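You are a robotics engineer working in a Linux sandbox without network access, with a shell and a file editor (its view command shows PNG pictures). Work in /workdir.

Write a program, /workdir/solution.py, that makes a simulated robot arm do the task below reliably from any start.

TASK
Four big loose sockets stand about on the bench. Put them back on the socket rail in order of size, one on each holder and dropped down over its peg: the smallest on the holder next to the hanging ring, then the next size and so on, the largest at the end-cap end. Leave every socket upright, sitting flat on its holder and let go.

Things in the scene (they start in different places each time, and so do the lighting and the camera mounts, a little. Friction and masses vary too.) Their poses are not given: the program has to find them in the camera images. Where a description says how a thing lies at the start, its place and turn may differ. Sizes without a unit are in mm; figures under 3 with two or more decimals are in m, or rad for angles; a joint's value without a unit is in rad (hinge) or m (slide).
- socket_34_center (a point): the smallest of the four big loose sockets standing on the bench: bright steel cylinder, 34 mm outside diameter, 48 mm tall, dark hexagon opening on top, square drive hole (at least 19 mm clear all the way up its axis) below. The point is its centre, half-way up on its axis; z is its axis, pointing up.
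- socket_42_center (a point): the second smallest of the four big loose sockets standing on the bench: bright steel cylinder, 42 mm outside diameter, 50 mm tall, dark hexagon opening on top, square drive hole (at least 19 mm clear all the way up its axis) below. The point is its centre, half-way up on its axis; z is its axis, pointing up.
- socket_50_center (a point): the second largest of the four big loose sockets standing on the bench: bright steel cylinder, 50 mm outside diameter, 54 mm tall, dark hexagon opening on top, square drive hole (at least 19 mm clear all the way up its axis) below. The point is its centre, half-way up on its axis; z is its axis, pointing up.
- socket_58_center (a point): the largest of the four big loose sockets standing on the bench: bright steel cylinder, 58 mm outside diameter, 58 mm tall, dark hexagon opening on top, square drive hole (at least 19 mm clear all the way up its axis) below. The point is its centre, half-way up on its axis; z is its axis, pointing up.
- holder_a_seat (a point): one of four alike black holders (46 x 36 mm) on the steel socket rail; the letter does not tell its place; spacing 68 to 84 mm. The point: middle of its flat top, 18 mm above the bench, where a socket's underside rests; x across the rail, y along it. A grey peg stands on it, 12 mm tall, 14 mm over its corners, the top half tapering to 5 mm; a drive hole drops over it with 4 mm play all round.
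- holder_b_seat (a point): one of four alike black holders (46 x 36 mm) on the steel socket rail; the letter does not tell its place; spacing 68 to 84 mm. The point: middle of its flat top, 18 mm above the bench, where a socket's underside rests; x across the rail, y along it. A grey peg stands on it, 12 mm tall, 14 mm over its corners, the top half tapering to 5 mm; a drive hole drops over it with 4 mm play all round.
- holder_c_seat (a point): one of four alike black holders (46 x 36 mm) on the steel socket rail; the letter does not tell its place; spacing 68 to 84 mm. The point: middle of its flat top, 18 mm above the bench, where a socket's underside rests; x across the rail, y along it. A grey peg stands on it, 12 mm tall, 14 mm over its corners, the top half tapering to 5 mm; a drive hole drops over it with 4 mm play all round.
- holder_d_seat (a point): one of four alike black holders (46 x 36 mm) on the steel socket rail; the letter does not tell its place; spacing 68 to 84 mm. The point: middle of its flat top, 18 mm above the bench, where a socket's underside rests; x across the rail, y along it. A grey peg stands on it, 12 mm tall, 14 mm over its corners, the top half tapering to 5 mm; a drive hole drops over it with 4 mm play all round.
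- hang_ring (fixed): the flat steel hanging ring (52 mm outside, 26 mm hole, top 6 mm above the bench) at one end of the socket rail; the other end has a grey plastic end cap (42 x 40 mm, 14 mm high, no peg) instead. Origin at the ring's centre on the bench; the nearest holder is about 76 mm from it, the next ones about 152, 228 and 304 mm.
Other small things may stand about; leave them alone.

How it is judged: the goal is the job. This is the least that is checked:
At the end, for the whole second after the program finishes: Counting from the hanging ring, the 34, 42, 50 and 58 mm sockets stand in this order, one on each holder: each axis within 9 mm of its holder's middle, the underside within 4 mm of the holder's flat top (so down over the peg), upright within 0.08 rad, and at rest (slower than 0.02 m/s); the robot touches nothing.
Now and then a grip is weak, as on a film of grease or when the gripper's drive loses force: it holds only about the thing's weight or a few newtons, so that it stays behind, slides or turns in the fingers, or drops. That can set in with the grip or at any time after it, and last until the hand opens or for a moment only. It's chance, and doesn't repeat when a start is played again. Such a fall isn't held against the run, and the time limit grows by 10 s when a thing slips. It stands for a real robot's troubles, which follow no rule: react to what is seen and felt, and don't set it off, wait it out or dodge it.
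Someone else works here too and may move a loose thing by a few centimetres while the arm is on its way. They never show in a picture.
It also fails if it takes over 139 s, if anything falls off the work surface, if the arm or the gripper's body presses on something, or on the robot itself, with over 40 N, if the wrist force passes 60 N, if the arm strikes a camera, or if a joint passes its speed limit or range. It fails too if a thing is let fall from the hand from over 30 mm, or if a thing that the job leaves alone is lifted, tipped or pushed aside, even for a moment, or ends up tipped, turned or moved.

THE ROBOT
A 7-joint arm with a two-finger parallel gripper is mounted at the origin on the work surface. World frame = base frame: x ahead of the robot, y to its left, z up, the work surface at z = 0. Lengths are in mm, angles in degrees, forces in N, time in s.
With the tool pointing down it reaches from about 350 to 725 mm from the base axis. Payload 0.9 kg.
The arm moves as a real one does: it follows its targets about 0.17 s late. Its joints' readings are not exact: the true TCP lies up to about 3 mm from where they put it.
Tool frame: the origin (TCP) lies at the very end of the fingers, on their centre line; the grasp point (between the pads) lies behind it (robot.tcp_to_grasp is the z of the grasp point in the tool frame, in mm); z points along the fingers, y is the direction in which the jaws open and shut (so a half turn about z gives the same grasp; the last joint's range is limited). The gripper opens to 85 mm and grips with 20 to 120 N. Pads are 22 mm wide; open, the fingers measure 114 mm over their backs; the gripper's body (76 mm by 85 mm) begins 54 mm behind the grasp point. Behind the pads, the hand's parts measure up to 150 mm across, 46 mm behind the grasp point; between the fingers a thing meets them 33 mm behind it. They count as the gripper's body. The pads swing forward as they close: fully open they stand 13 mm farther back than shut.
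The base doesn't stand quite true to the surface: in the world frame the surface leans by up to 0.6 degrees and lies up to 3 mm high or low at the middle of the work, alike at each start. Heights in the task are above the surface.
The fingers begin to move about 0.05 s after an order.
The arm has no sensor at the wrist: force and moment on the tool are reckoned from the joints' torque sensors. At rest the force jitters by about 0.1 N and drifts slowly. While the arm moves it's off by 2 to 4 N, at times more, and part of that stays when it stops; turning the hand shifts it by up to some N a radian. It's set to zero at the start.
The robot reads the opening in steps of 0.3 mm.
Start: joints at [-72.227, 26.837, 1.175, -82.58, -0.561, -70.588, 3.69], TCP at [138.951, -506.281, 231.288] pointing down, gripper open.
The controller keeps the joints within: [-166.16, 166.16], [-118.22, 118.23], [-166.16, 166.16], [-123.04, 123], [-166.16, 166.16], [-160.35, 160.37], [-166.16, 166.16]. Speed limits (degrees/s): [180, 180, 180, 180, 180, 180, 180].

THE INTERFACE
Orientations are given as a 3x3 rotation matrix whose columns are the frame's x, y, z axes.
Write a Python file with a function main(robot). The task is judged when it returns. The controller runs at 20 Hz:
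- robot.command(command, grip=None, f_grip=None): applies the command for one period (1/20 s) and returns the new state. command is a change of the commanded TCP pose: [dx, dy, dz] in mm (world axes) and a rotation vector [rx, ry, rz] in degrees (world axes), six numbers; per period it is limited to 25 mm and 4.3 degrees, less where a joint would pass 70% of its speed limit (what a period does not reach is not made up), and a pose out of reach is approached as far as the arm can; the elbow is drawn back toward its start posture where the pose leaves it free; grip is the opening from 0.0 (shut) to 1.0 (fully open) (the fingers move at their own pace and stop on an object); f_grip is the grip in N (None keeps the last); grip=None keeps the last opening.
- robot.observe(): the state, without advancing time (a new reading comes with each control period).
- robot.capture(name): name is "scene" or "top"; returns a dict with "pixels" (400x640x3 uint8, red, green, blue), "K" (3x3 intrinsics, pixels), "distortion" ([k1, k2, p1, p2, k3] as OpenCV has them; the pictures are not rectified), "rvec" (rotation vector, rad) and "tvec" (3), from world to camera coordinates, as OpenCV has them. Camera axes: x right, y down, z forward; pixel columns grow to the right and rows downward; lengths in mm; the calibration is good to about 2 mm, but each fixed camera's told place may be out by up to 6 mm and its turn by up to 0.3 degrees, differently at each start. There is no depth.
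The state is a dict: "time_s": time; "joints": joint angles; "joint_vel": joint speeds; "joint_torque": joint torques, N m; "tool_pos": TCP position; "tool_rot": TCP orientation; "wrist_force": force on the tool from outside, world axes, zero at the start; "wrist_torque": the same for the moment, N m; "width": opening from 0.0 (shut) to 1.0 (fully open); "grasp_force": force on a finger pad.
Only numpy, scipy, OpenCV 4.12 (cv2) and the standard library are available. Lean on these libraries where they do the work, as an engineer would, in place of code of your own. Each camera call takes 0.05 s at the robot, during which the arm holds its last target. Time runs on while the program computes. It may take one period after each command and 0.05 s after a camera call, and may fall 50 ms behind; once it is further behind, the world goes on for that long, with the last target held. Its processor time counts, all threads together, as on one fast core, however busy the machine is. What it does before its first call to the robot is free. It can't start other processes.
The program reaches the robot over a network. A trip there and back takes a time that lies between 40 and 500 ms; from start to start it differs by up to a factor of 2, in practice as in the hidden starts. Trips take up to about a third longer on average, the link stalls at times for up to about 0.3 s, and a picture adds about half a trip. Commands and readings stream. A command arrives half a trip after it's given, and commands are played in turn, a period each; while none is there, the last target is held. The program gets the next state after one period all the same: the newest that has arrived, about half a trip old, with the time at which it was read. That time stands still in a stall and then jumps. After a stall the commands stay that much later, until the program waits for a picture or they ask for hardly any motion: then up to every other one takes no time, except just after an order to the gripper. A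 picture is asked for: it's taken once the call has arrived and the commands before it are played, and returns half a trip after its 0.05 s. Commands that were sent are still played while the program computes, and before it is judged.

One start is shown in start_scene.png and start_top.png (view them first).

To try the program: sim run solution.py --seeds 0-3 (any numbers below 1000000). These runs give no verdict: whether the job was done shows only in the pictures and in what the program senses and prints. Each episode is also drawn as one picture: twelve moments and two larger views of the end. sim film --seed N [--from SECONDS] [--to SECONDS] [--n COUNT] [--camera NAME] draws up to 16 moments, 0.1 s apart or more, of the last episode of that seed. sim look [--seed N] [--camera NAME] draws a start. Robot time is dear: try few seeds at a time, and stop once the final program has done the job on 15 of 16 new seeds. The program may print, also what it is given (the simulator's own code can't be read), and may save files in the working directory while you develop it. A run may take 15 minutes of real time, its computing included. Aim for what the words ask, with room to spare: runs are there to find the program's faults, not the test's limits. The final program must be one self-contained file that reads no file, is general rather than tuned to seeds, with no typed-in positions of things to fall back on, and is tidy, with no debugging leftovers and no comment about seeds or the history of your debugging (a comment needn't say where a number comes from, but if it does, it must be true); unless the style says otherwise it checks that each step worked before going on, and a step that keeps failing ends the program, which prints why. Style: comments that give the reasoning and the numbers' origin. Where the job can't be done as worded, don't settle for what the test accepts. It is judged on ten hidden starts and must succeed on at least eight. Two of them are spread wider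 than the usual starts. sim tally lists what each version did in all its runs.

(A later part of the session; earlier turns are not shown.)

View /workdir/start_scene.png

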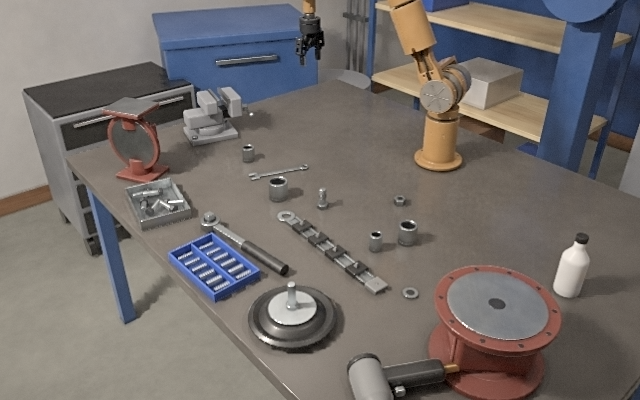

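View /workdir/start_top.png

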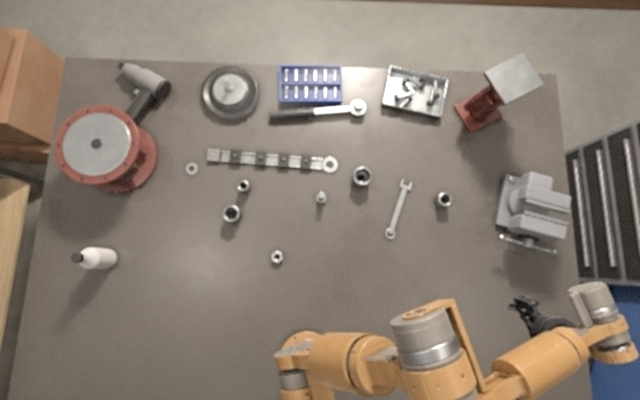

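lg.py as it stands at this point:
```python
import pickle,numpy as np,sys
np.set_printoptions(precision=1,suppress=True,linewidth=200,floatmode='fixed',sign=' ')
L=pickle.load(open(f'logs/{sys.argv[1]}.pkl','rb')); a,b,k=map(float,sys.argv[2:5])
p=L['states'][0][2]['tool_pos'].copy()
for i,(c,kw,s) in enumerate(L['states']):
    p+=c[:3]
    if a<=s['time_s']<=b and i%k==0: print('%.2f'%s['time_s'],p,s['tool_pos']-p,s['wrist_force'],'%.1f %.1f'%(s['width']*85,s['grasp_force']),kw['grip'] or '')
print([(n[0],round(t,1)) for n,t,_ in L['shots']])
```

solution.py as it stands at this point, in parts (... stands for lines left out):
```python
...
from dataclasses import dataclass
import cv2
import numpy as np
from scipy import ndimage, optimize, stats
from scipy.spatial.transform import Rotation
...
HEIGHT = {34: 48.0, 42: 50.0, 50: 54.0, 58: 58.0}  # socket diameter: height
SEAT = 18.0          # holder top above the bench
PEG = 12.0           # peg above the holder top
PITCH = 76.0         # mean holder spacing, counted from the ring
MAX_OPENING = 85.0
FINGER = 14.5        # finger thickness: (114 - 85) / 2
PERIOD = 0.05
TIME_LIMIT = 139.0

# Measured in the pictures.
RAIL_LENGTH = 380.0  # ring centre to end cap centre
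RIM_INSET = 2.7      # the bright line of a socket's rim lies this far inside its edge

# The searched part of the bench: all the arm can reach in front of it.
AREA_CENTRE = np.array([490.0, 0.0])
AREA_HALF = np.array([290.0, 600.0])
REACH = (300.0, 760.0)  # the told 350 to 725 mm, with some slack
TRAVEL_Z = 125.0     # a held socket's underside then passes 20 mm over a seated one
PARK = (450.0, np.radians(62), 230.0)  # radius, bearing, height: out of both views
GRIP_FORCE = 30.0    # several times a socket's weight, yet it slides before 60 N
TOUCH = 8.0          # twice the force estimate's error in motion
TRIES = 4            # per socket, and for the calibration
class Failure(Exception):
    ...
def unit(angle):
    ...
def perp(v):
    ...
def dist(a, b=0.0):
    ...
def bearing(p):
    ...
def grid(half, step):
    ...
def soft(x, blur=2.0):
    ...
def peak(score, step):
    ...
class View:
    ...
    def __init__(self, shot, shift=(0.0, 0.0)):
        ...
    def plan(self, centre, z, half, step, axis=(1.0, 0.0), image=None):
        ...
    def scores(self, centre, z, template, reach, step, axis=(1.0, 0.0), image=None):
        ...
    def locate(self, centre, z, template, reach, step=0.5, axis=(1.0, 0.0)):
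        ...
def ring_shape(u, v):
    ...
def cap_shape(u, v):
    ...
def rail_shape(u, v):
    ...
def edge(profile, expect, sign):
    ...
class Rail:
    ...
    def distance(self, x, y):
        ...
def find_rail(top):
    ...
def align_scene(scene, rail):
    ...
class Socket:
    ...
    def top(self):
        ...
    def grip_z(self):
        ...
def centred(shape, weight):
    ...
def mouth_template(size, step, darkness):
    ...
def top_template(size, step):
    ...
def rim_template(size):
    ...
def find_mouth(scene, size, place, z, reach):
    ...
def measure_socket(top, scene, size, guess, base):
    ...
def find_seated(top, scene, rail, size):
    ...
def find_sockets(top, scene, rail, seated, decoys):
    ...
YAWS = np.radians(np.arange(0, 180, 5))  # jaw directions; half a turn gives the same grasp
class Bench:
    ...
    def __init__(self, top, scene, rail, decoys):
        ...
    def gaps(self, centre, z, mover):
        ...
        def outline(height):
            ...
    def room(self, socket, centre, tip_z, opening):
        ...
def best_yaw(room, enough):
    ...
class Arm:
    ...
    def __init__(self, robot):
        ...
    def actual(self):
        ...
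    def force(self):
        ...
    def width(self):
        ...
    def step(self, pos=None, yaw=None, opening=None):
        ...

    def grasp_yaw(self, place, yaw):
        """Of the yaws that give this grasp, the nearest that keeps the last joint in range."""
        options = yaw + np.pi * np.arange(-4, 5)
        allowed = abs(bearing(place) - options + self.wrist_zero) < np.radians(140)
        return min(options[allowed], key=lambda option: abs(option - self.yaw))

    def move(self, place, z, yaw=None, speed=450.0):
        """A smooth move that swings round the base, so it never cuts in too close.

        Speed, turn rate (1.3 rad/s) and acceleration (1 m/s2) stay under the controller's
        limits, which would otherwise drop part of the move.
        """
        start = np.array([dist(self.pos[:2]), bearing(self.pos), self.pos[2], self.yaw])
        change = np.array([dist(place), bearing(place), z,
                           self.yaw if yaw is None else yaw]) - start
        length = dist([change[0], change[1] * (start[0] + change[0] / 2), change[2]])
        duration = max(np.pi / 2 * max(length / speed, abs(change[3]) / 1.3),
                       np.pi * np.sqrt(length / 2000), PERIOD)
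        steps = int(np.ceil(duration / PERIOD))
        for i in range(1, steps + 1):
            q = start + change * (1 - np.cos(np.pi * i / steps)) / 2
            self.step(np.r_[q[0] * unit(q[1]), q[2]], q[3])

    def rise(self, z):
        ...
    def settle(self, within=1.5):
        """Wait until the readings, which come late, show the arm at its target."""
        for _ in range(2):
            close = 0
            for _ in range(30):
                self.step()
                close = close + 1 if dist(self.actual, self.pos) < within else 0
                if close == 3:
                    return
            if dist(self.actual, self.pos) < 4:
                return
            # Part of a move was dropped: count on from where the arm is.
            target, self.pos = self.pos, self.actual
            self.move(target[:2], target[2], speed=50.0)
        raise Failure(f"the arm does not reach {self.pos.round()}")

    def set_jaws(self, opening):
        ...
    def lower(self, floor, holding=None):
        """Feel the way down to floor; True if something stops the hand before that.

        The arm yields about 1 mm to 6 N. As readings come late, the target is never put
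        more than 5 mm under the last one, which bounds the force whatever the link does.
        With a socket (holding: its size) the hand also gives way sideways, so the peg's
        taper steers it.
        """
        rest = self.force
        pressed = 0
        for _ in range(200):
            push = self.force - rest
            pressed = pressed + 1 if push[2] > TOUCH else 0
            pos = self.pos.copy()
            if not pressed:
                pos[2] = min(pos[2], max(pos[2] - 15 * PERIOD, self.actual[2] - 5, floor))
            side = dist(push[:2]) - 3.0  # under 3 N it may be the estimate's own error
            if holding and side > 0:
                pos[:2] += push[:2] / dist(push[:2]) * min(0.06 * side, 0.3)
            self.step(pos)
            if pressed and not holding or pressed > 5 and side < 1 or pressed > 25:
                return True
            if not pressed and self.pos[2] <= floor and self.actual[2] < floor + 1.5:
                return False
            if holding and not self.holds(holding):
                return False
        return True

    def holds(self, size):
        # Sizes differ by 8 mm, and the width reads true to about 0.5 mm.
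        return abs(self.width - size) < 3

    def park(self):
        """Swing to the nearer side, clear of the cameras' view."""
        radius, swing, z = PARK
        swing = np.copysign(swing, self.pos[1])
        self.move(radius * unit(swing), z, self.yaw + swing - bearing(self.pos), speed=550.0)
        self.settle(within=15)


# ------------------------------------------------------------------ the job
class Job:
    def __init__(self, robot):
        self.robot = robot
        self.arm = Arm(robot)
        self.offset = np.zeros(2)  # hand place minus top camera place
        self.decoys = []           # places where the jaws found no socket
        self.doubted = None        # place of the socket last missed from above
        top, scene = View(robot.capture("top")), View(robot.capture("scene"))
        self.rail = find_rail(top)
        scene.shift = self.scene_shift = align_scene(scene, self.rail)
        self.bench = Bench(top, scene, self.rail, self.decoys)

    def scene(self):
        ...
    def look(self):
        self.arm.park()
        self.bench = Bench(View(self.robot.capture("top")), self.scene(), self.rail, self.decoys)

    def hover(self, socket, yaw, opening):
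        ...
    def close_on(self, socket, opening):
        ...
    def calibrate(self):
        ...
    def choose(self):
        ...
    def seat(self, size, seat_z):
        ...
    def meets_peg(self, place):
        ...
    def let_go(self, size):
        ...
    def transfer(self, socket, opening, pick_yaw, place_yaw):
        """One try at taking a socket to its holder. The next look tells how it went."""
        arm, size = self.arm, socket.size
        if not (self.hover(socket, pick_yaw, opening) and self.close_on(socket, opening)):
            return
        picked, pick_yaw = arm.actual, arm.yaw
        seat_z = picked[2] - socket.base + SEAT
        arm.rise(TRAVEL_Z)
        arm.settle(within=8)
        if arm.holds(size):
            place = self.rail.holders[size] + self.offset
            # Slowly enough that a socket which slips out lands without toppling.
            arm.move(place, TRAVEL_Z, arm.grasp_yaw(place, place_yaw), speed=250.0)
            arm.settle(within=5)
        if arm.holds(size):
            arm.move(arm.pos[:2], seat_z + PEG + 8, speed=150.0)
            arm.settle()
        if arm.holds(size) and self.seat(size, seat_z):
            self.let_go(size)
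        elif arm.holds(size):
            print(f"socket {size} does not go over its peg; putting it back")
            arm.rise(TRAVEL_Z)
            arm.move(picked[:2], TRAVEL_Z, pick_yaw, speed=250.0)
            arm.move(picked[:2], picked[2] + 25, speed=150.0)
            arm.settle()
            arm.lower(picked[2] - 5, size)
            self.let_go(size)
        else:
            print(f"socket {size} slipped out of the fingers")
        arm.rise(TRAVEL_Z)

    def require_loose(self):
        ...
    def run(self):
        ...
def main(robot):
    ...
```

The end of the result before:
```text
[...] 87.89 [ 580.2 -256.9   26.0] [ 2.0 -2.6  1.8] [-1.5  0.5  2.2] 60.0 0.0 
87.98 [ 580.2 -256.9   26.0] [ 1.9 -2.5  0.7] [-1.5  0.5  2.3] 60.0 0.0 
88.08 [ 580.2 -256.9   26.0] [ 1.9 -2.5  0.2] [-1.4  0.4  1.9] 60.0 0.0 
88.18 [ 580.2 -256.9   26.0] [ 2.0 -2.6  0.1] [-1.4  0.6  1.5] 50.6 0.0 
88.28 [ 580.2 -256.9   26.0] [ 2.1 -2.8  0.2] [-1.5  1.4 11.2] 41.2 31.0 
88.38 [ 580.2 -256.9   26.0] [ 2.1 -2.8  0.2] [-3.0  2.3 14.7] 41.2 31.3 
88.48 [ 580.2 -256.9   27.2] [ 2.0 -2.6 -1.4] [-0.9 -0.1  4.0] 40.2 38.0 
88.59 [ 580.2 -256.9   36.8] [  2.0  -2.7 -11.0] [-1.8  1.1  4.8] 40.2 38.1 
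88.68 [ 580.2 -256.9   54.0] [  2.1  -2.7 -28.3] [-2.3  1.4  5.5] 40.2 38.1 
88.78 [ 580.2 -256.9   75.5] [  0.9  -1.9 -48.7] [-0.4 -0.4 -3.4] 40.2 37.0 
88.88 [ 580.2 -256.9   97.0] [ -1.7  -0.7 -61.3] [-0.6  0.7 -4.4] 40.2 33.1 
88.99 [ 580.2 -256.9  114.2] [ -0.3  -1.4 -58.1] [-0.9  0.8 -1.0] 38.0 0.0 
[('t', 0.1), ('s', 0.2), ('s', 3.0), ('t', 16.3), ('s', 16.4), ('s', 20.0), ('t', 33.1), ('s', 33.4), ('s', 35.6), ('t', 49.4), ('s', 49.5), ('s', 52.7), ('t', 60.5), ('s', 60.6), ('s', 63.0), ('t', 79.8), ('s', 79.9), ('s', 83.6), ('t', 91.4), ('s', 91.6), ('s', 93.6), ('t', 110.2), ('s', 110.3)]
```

```bash
cd /workdir; python3 - <<'E'
s=open('solution.py').read()
a=s.index('        rest = self.force\n        pressed = 0'); b=s.index('    def holds(self')
s=s[:a]+'''        rest = self.force
        stuck, level = 0, self.actual[2]
        for _ in range(240):
            push = self.force - rest
            pos = self.pos.copy()
            if push[2] > (TOUCH / 2 if stuck else TOUCH):
                pos[2] = max(self.actual[2] - 2.5, floor)  # press with about 12 N
                stuck += 1
            else:
                pos[2] = min(pos[2], max(pos[2] - 16 * PERIOD, self.actual[2] - 5, floor))
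                stuck = 0
            if self.actual[2] < level - 0.7:  # still sinking
                stuck, level = min(stuck, 1), self.actual[2]
            # The estimate is up to 3 N off, and pressing down adds a quarter sideways.
            side = dist(push[:2]) - 3.0 - 0.25 * max(push[2], 0)
            if holding and side > 0:
                pos[:2] += push[:2] / dist(push[:2]) * min(0.08 * side, 0.3)
            self.step(pos)
            if stuck and not holding or stuck > 8 and side <= 0 or stuck > 25:
                return True
            if not stuck and self.pos[2] <= floor and self.actual[2] < floor + 1.5:
                return False
            if holding and not self.holds(holding):
                return False
        return True

'''+s[b:]
s=s.replace('''        length = dist([change[0], change[1] * (start[0] + change[0] / 2), change[2]])''','''        length = dist([change[0], change[1] * max(start[0], dist(place)), change[2]])''')
s=s.replace("speed=450.0):","speed=480.0):").replace(", speed=550.0)",")")
s=s.replace("if dist(self.actual, self.pos) < 4:\n                return","if dist(self.actual, self.pos) < max(within, 2.5):  # joint friction leaves 2 mm\n                return")
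s=s.replace('''    def park(self):
        """Swing to the nearer side, clear of the cameras' view."""
        radius, swing, z = PARK
        swing = np.copysign(swing, self.pos[1])''','''    def park(self, next_bearing):
        """Swing clear of the cameras' view, on the side that is the shorter detour."""
        radius, swing, z = PARK
        swing = np.copysign(swing, bearing(self.pos) + next_bearing)''')
s=s.replace('''        self.arm.park()
''','''        to_do = [s.place for s in self.bench.loose.values() if s.size != self.carried]
        self.arm.park(bearing(np.mean(to_do, axis=0)) if to_do else 0.0)
''')
s=s.replace('''        top, scene = View(robot''','''        self.carried = None        # size of the socket last let go over its peg
        top, scene = View(robot''')
s=s.replace('''self.seat(size, seat_z):
            self.let_go(size)''','''self.seat(size, seat_z):
            self.let_go(size)
            self.carried = size''')
s=s.replace("TIME_LIMIT = 139.0\n","")
open('solution.py','w').write(s)
E
cat solution.py wrap.txt > dev.py; sim run dev.py --seeds 2-7
```

```text
seed 2: ran (98.46 s, 2.53 s of it while the program computed)
  peaks (forces smoothed over 0.04 s; joint_speed as a share of its limit): {'wrist_N': 27.06, 'joint_speed': 0.51}; upsets: ['socket_34 was moved 19 mm at 37.9 s']
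  printed:
    camera offset [-6.9  0.4] mm
      seat 50 True dz -0.7 shift [0. 0.] maxside 5.5 maxz 16.2 q7 -6
      seated 50 off [ 2.  -0.5] scene [ 1. -2.] 2.05
    36 s: seated [50]
    socket 34 is not where it was; looking again
    40 s: seated [50]
      seat 34 True dz 2.8 shift [0. 0.] maxside 5.3 maxz 17.2 q7 -59
      seated 34 off [ 1.  -1.5] scene [ 1. -1.] 2.04
    57 s: seated [34, 50]
      seat 42 True dz 4.4 shift [0. 0.] maxside 4.5 maxz 17.9 q7 -7
      seated 42 off [ 0.5 -0.5] scene [ 1. -2.] 2.02
    78 s: seated [34, 42, 50]
      seat 58 True dz -0.3 shift [0. 0.] maxside 4.5 maxz 18.0 q7 121
      seated 58 off [1.5 0. ] scene [ 1. -3.] 1.67
    97 s: seated [34, 42, 50, 58]
    done: all four sockets are seen seated in order
    log 46138
seed 3: ran (92.09 s, 1.85 s of it while the program computed)
  peaks (forces smoothed over 0.04 s; joint_speed as a share of its limit): {'wrist_N': 25.83, 'joint_speed': 0.38}; upsets: ['socket_34 was moved 25 mm at 1.8 s']
  printed:
    camera offset [-1.8  4. ] mm
      seat 42 True dz 0.7 shift [0. 0.] maxside 4.1 maxz 18.2 q7 -64
      seated 42 off [ 1.5 -0.5] scene [0. 1.] 2.02
    34 s: seated [42]
      seat 50 True dz 3.3 shift [0. 0.] maxside 6.9 maxz 19.2 q7 23
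      seated 50 off [ 2.5 -1. ] scene [0. 1.] 2.03
    53 s: seated [42, 50]
      seat 58 True dz 1.0 shift [0. 0.] maxside 5.3 maxz 20.5 q7 123
      seated 58 off [ 2.  -0.5] scene [-1.  0.] 2.04
    71 s: seated [42, 50, 58]
      seat 34 True dz -2.2 shift [0. 0.] maxside 6.2 maxz 22.1 q7 103
      seated 34 off [ 0.5 -0.5] scene [0. 2.] 1.94
    90 s: seated [34, 42, 50, 58]
    done: all four sockets are seen seated in order
    log 2691
seed 4: ran (92.07 s, 1.71 s of it while the program computed)
  peaks (forces smoothed over 0.04 s; joint_speed as a share of its limit): {'wrist_N': 26.98, 'joint_speed': 0.56}
  printed:
    camera offset [5.3 2.3] mm
      seat 42 True dz 1.3 shift [0. 0.] maxside 6.3 maxz 16.2 q7 -80
      seated 42 off [0.5 0.5] scene [ 0. -1.] 2.12
    37 s: seated [42]
      seat 58 True dz 0.0 shift [0. 0.] maxside 3.6 maxz 18.7 q7 -16
      seated 58 off [ 1.  -1.5] scene [0. 2.] 1.97
    54 s: seated [42, 58]
      seat 50 True dz -0.7 shift [0. 0.] maxside 5.6 maxz 19.4 q7 132
      seated 50 off [ 0.5 -2.5] scene [1. 1.] 2.03
    73 s: seated [42, 50, 58]
      seat 34 True dz -1.6 shift [0. 0.] maxside 4.2 maxz 19.5 q7 95
      seated 34 off [ 0.  -0.5] scene [-1. -1.] 1.97
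    90 s: seated [34, 42, 50, 58]
    done: all four sockets are seen seated in order
    log 39640
seed 5: ran (90.47 s, 2.04 s of it while the program computed)
  peaks (forces smoothed over 0.04 s; joint_speed as a share of its limit): {'wrist_N': 24.04, 'joint_speed': 0.41}
  printed:
    camera offset [0.7 0.9] mm
      seat 34 True dz 1.1 shift [0. 0.] maxside 7.5 maxz 24.5 q7 -66
      seated 34 off [-0.5  0. ] scene [-1. -1.] 1.98
    33 s: seated [34]
      seat 50 True dz 1.1 shift [0. 0.] maxside 5.1 maxz 18.8 q7 -51
      seated 50 off [ 0.5 -1. ] scene [0. 3.] 1.94
    51 s: seated [34, 50]
      seat 58 True dz 1.5 shift [0. 0.] maxside 5.4 maxz 16.0 q7 -55
      seated 58 off [ 0.5 -0.5] scene [0. 4.] 1.89
    71 s: seated [34, 50, 58]
      seat 42 True dz 2.7 shift [0. 0.] maxside 8.4 maxz 26.0 q7 -48
      seated 42 off [1. 0.] scene [0. 1.] 1.95
    89 s: seated [34, 42, 50, 58]
    done: all four sockets are seen seated in order
    log 1433
seed 6: ran (89.81 s, 1.45 s of it while the program computed)
  peaks (forces smoothed over 0.04 s; joint_speed as a share of its limit): {'wrist_N': 21.92, 'joint_speed': 0.49}
  printed:
    camera offset [1.7 2.5] mm
      seat 50 True dz 1.4 shift [0. 0.] maxside 7.8 maxz 21.6 q7 102
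      seated 50 off [1. 0.] scene [ 0. -2.] 2.11
    36 s: seated [50]
      seat 58 True dz 1.9 shift [0. 0.] maxside 3.4 maxz 14.3 q7 96
      seated 58 off [ 1.  -0.5] scene [ 0. -1.] 1.97
    54 s: seated [50, 58]
      seat 42 True dz 0.1 shift [0. 0.] maxside 4.4 maxz 17.8 q7 125
      seated 42 off [0.5 0.5] scene [ 0. -1.] 2.01
    71 s: seated [42, 50, 58]
      seat 34 True dz 2.2 shift [0. 0.] maxside 4.2 maxz 17.1 q7 -18
      seated 34 off [1.5 0.5] scene [ 1. -1.] 2.18
    88 s: seated [34, 42, 50, 58]
    done: all four sockets are seen seated in order
    log 20532
seed 7: ran (96.17 s, 1.69 s of it while the program computed)
  peaks (forces smoothed over 0.04 s; joint_speed as a share of its limit): {'wrist_N': 22.35, 'joint_speed': 0.36}
  printed:
    camera offset [0.7 2.1] mm
      seat 34 True dz 1.2 shift [0. 0.] maxside 3.9 maxz 17.3 q7 -80
      seated 34 off [-0.5  0.5] scene [1. 0.] 2.02
    35 s: seated [34]
      seat 50 True dz 0.6 shift [0. 0.] maxside 4.2 maxz 19.7 q7 51
      seated 50 off [ 1. -1.] scene [ 0. -1.] 1.90
    56 s: seated [34, 50]
      seat 42 True dz -2.0 shift [0. 0.] maxside 5.9 maxz 20.2 q7 119
      seated 42 off [ 0.  -0.5] scene [ 0. -1.] 1.98
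    76 s: seated [34, 42, 50]
      seat 58 True dz 0.4 shift [0. 0.] maxside 4.7 maxz 22.7 q7 107
      seated 58 off [0. 0.] scene [-1. -2.] 1.89
    94 s: seated [34, 42, 50, 58]
    done: all four sockets are seen seated in order
    log 44833
seed 2 drawn, picture: /workdir/pics/film_31_2.png
seed 3 drawn, picture: /workdir/pics/film_31_3.png
seed 4 drawn, picture: /workdir/pics/film_31_4.png
seed 5 drawn, picture: /workdir/pics/film_31_5.png
seed 6 drawn, picture: /workdir/pics/film_31_6.png
seed 7 drawn, picture: /workdir/pics/film_31_7.png
6 run
```

```bash
cd /workdir; sim tally; sim film --seed 1 --from 87.8 --to 89.5 --n 12 --camera scene; python3 lg.py 23625 57.2 59 1 | cut -c1-130;  python3 lg.py 23625 88.2 89.3 1| cut -c1-130; python3 lg.py 23625 66.5 68.5 2| cut -c1-130
```

```text
version 1, cap.py: 2 runs, on seeds 0-1; peak wrist force 0 N, highest fall 0 mm, largest shift of a thing to be left alone 0 mm
version 2, cap.py: 20 runs, on seeds 2-21; peak wrist force 0 N, highest fall 0 mm, largest shift of a thing to be left alone 0 mm
version 3, e1.py: 1 runs, on seeds 1; peak wrist force 23 N, highest fall 0 mm, largest shift of a thing to be left alone 0 mm
version 4, dev.py: 2 runs, on seeds 0-1; peak wrist force 40 N, highest fall 1 mm, largest shift of a thing to be left alone 0 mm
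version 5, dev.py: 6 runs, on seeds 2-7; peak wrist force 27 N, highest fall 0 mm, largest shift of a thing to be left alone 0 mm
The program as it stands hasn't run.
picture: /workdir/pics/part_0_1.png
57.25 [ 469.2 -195.9   25.0] [ 2.0 -2.6  0.1] [-0.6  1.5  0.4] 41.2 0.0 
57.30 [ 469.2 -195.9   25.0] [ 1.8 -2.6  0.0] [ 0.4  2.6  6.5] 34.0 10.8 
57.34 [ 469.2 -195.9   25.0] [ 2.0 -2.7  0.2] [  0.0   3.0  11.7] 33.2 29.9 
57.40 [ 469.2 -195.9   25.0] [ 2.0 -2.7  0.1] [-0.8  3.1 13.7] 33.2 30.1 
57.44 [ 469.2 -195.9   25.0] [ 2.0 -2.7  0.1] [-1.1  3.5 14.7] 33.2 30.1 
57.50 [ 469.2 -195.9   25.0] [ 2.0 -2.7  0.1] [-2.0  3.8 16.1] 33.2 30.2 
57.55 [ 469.2 -195.9   26.1] [ 2.0 -2.7 -1.0] [-2.4  4.2 17.1] 33.2 30.3 
57.59 [ 469.2 -195.9   29.3] [ 2.1 -2.7 -4.2] [-2.9  4.4 18.1] 33.2 30.4 
57.65 [ 469.2 -195.9   34.6] [ 2.0 -2.7 -9.7] [-1.0  2.1 -0.3] 31.9 27.1 
57.69 [ 469.2 -195.9   41.5] [  2.0  -2.6 -16.8] [ 0.2  1.5  2.1] 31.9 27.8 
57.73 [ 469.2 -195.9   50.0] [  2.0  -2.6 -25.2] [ 0.0  2.1  3.1] 31.9 27.2 
57.79 [ 469.2 -195.9   59.6] [  1.9  -2.6 -34.8] [ 1.4  1.4 -1.5] 32.1 16.2 
57.84 [ 469.2 -195.9   69.8] [  0.9  -2.1 -43.8] [ 0.7  1.6 -2.1] 32.1 15.1 
57.90 [ 469.2 -195.9   80.2] [ -0.9  -1.4 -50.3] [-0.3  2.6 -2.6] 32.1 13.4 
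57.95 [ 469.2 -195.9   90.5] [ -1.5  -1.2 -54.6] [-0.9  1.7 -2.2] 32.1 10.9 
57.99 [ 469.2 -195.9  100.0] [ -1.2  -1.3 -57.8] [-1.7  1.5 -1.6] 32.1 8.1 
58.04 [ 469.2 -195.9  108.5] [ -0.4  -1.5 -57.5] [-1.8  1.9 -0.3] 29.7 0.0 
58.10 [ 469.2 -195.9  115.5] [  0.2  -1.7 -53.4] [-0.5 -0.1  0.1] 20.3 0.0 
58.15 [ 469.2 -195.9  120.7] [  0.5  -1.8 -48.8] [ 0.1 -0.1 -0.6] 12.6 0.0 
58.20 [ 469.2 -195.9  123.9] [  0.7  -1.9 -42.2] [-0.9  1.1 -0.7] 4.6 0.0 
58.24 [ 469.2 -195.9  125.0] [  0.8  -2.0 -35.3] [-0.1  1.4 -1.5] 0.3 0.0 
58.30 [ 469.2 -195.9  125.0] [  0.9  -2.1 -25.1] [-0.1  1.9 -1.2] 0.0 0.0 
58.34 [ 469.2 -195.9  125.0] [  1.0  -2.2 -18.6] [-0.4  2.0 -0.8] 0.0 0.0 
58.39 [ 469.2 -195.9  125.0] [  1.1  -2.4 -12.2] [-0.1  1.4 -0.7] 0.0 0.0 
58.44 [ 469.2 -195.9  125.0] [ 1.2 -2.5 -7.5] [-0.5  0.6 -0.4] 0.0 0.0 
58.48 [ 469.2 -195.9  125.0] [ 1.4 -2.5 -4.8] [-0.8  0.5 -0.9] 0.0 0.0 
58.55 [ 469.2 -195.9  125.0] [ 1.5 -2.4 -2.5] [-0.6  1.0 -1.2] 0.0 0.0 
58.59 [ 469.2 -195.9  125.0] [ 1.5 -2.4 -1.9] [-0.0  0.7 -1.1] 0.0 0.0 
58.65 [ 468.5 -196.9  125.4] [ 2.0 -1.3 -1.7] [-0.5  0.3 -1.2] 0.0 0.0 
58.69 [ 466.6 -199.9  126.4] [ 4.0  1.7 -2.6] [-0.1  0.5 -1.3] 0.0 0.0 
58.74 [ 463.4 -204.8  128.2] [ 7.2  6.6 -4.1] [-0.2  0.4 -1.7] 0.0 0.0 
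58.79 [ 458.9 -211.6  130.6] [11.8 13.3 -6.3] [ 0.1  0.6 -1.7] 0.0 0.0 
58.84 [ 453.0 -219.9  133.6] [17.6 21.4 -9.2] [ 0.5  0.9 -2.0] 0.0 0.0 
58.90 [ 445.9 -229.7  137.3] [ 24.1  30.2 -12.2] [ 0.4  1.3 -1.7] 0.0 0.0 
58.95 [ 437.4 -240.7  141.5] [ 31.5  39.2 -15.5] [ 0.7  1.8 -1.7] 0.0 0.0 
58.99 [ 427.6 -252.7  146.2] [ 39.7  48.4 -19.0] [-0.0  2.2 -1.9] 0.0 0.0 
[('t', 0.1), ('s', 0.2), ('s', 3.0), ('t', 16.3), ('s', 16.4), ('s', 20.0), ('t', 33.1), ('s', 33.4), ('s', 35.6), ('t', 49.4), ('
88.24 [ 580.2 -256.9   26.0] [ 2.0 -2.7  0.0] [ 2.8  0.6  8.4] 42.0 10.2 
88.28 [ 580.2 -256.9   26.0] [ 2.1 -2.8  0.2] [-1.5  1.4 11.2] 41.2 31.0 
88.33 [ 580.2 -256.9   26.0] [ 2.1 -2.8  0.2] [-2.2  2.0 14.0] 41.2 31.3 
88.38 [ 580.2 -256.9   26.0] [ 2.1 -2.8  0.2] [-3.0  2.3 14.7] 41.2 31.3 
88.44 [ 580.2 -256.9   26.0] [ 2.1 -2.8 -0.1] [ 0.1  0.2  2.2] 41.0 29.3 
88.48 [ 580.2 -256.9   27.2] [ 2.0 -2.6 -1.4] [-0.9 -0.1  4.0] 40.2 38.0 
88.53 [ 580.2 -256.9   30.9] [ 2.0 -2.6 -5.1] [-1.4  0.7  4.2] 40.2 37.9 
88.59 [ 580.2 -256.9   36.8] [  2.0  -2.7 -11.0] [-1.8  1.1  4.8] 40.2 38.1 
88.63 [ 580.2 -256.9   44.6] [  2.0  -2.7 -18.9] [-2.0  1.0  5.1] 40.2 38.1 
88.68 [ 580.2 -256.9   54.0] [  2.1  -2.7 -28.3] [-2.3  1.4  5.5] 40.2 38.1 
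88.73 [ 580.2 -256.9   64.5] [  2.0  -2.6 -38.7] [ 0.3 -0.0 -0.3] 40.2 37.5 
88.78 [ 580.2 -256.9   75.5] [  0.9  -1.9 -48.7] [-0.4 -0.4 -3.4] 40.2 37.0 
88.84 [ 580.2 -256.9   86.5] [ -1.0  -1.0 -55.9] [-0.8  0.5 -4.3] 40.2 35.8 
88.88 [ 580.2 -256.9   97.0] [ -1.7  -0.7 -61.3] [-0.6  0.7 -4.4] 40.2 33.1 
88.93 [ 580.2 -256.9  106.4] [ -1.3  -0.9 -62.1] [-0.8  0.4 -3.0] 40.2 26.4 
88.99 [ 580.2 -256.9  114.2] [ -0.3  -1.4 -58.1] [-0.9  0.8 -1.0] 38.0 0.0 
89.03 [ 580.2 -256.9  120.1] [  0.3  -1.8 -55.0] [-0.7  0.7 -0.8] 31.3 0.0 
89.08 [ 580.2 -256.9  123.8] [  0.8  -2.1 -47.8] [-0.6  0.3 -1.3] 23.6 0.0 
89.14 [ 580.2 -256.9  125.0] [  1.2  -2.2 -36.9] [-0.6  0.5  0.3] 14.2 0.0 
89.18 [ 580.2 -256.9  125.0] [  1.3  -2.3 -28.9] [-0.4  0.7 -0.2] 7.5 0.0 
89.24 [ 580.2 -256.9  125.0] [  1.5  -2.4 -19.0] [-0.6  0.6  0.3] 0.3 0.0 
89.28 [ 580.2 -256.9  125.0] [  1.6  -2.4 -13.2] [ 0.2 -0.3  0.8] 0.0 0.0 
[('t', 0.1), ('s', 0.2), ('s', 3.0), ('t', 16.3), ('s', 16.4), ('s', 20.0), ('t', 33.1), ('s', 33.4), ('s', 35.6), ('t', 49.4), ('
66.56 [ 467.7 -195.4   29.3] [ 2.1 -2.6  3.5] [ 1.0  1.3  1.3] 51.9 0.0 
66.66 [ 467.7 -195.4   27.8] [ 2.1 -2.6  3.5] [ 0.7  1.6  1.2] 51.9 0.0 
66.76 [ 467.7 -195.4   26.3] [ 2.0 -2.6  3.4] [ 0.8  2.0  0.8] 51.9 0.0 
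66.85 [ 467.7 -195.4   25.0] [ 2.0 -2.6  3.3] [ 0.6  1.9  0.5] 51.9 0.0 
66.97 [ 467.7 -195.4   25.0] [ 2.0 -2.6  1.6] [-0.1  1.3  0.4] 51.9 0.0 
67.07 [ 467.7 -195.4   25.0] [ 1.9 -2.5  0.5] [ 0.1  1.4  0.9] 51.9 0.0 
67.16 [ 467.7 -195.4   25.0] [ 1.8 -2.5  0.1] [ 0.3  1.2  0.8] 47.4 0.0 
67.27 [ 467.7 -195.4   25.0] [ 1.8 -2.5  0.2] [-1.6  1.9 11.5] 32.1 31.6 
67.36 [ 467.7 -195.4   25.0] [ 1.8 -2.5  0.2] [ 0.8  1.6  9.4] 32.1 31.1 
67.47 [ 467.7 -195.4   26.1] [ 1.8 -2.5 -0.9] [ 1.4  1.0  6.6] 32.1 30.9 
67.57 [ 467.7 -195.4   34.6] [ 1.7 -2.5 -9.3] [ 1.4  0.9  4.7] 32.1 30.7 
67.67 [ 467.7 -195.4   50.0] [  0.7  -2.1 -24.7] [ 1.0  0.9 -2.3] 32.1 30.1 
67.76 [ 467.7 -195.4   69.8] [ -1.7  -1.1 -39.6] [ 0.5  2.8 -3.8] 32.1 30.1 
67.86 [ 467.7 -195.4   90.5] [ -0.4  -1.7 -45.7] [ 0.9  1.6 -2.2] 32.1 30.1 
67.96 [ 467.7 -195.4  108.5] [  0.5  -2.0 -45.1] [ 2.0  1.2 -3.7] 32.1 30.1 
68.07 [ 467.7 -195.4  120.7] [  0.9  -2.1 -36.1] [ 1.9  1.3 -1.9] 32.1 30.1 
68.17 [ 467.7 -195.4  125.0] [  1.3  -2.3 -22.8] [ 2.7  1.9 -2.4] 32.1 30.2 
68.26 [ 467.7 -195.4  125.0] [  1.5  -2.4 -10.9] [ 1.2  2.4 -1.8] 32.1 30.2 
68.37 [ 467.7 -195.4  125.0] [ 1.7 -2.5 -3.8] [ 1.2  2.5 -2.1] 32.1 30.2 
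68.46 [ 467.9 -195.1  125.0] [ 1.3 -2.6 -1.9] [ 1.7  1.8 -2.9] 32.1 30.2 
[('t', 0.1), ('s', 0.2), ('s', 3.0), ('t', 16.3), ('s', 16.4), ('s', 20.0), ('t', 33.1), ('s', 33.4), ('s', 35.6), ('t', 49.4), ('
```

View /workdir/pics/part_0_1.png

```bash
cd /workdir; cat > gw.py <<'E'
import pickle,numpy as np,glob,os
for f in sorted(glob.glob('logs/*.pkl'),key=os.path.getmtime):
    S=pickle.load(open(f,'rb'))['states']; out=[]
    for i,(c,k,s) in enumerate(S):
        if k['grip']==0.0:
            w=[x[2]['width']*85 for x in S[i+6:i+32]]; g=[x[2]['grasp_force'] for x in S[i+6:i+32]]; F=[x[2]['wrist_force'][2] for x in S[i:i+16]]
            j=np.argmax(np.array(g)>25)
            out.append('%.1f/%.1f(%.0f,Fz%.0f)'%(w[j],w[j+8],g[j+8],max(F)))
    print(f,*out)
E
python3 gw.py
```

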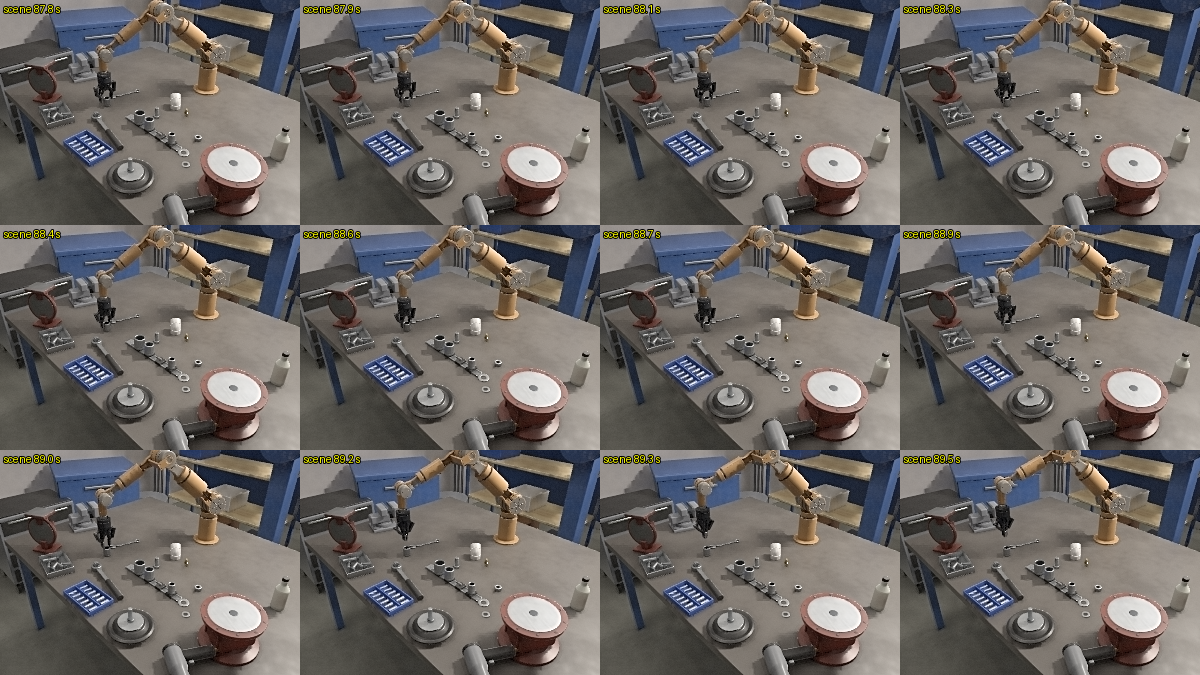

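```text
logs/1079.pkl 41.0/55.4(0,Fz13) 41.0/57.8(0,Fz17) 48.5/48.5(30,Fz18) 57.0/56.8(33,Fz23) 40.2/40.2(31,Fz22) 31.9/31.9(31,Fz2)
logs/23625.pkl 40.2/60.5(0,Fz24) 41.5/61.8(0,Fz18) 48.5/48.2(32,Fz15) 56.8/56.8(29,Fz23) 33.2/31.9(27,Fz18) 32.1/32.1(30,Fz12) 41.2/40.2(38,Fz15) 40.2/40.2(31,Fz10)
logs/1433.pkl 48.7/74.4(0,Fz21) 49.3/52.7(0,Fz24) 33.2/33.2(30,Fz15) 49.5/49.5(30,Fz22) 57.8/57.8(34,Fz18) 41.2/41.2(31,Fz16)
logs/39640.pkl 57.6/57.3(32,Fz12) 57.6/57.6(32,Fz20) 40.4/40.4(31,Fz17) 55.7/55.7(33,Fz13) 48.2/48.2(30,Fz29) 32.9/32.9(30,Fz9)
logs/2691.pkl 41.2/40.2(36,Fz12) 41.5/48.5(0,Fz8) 41.2/41.2(31,Fz14) 48.7/48.7(32,Fz20) 57.6/57.3(33,Fz24) 33.5/33.5(30,Fz11)
logs/46138.pkl 48.5/60.0(0,Fz19) 49.5/57.8(0,Fz8) 49.5/49.5(32,Fz17) 33.5/33.2(30,Fz18) 40.7/40.4(31,Fz14) 57.0/57.0(28,Fz27)
logs/20532.pkl 49.3/64.8(0,Fz19) 48.7/48.7(30,Fz19) 48.5/48.5(32,Fz23) 57.0/55.7(36,Fz24) 41.5/41.5(29,Fz21) 33.2/33.2(30,Fz6)
logs/44833.pkl 48.2/63.7(0,Fz15) 49.5/49.5(31,Fz6) 33.5/33.5(30,Fz10) 49.5/49.5(29,Fz18) 41.5/41.5(31,Fz21) 57.6/57.3(33,Fz28)
```

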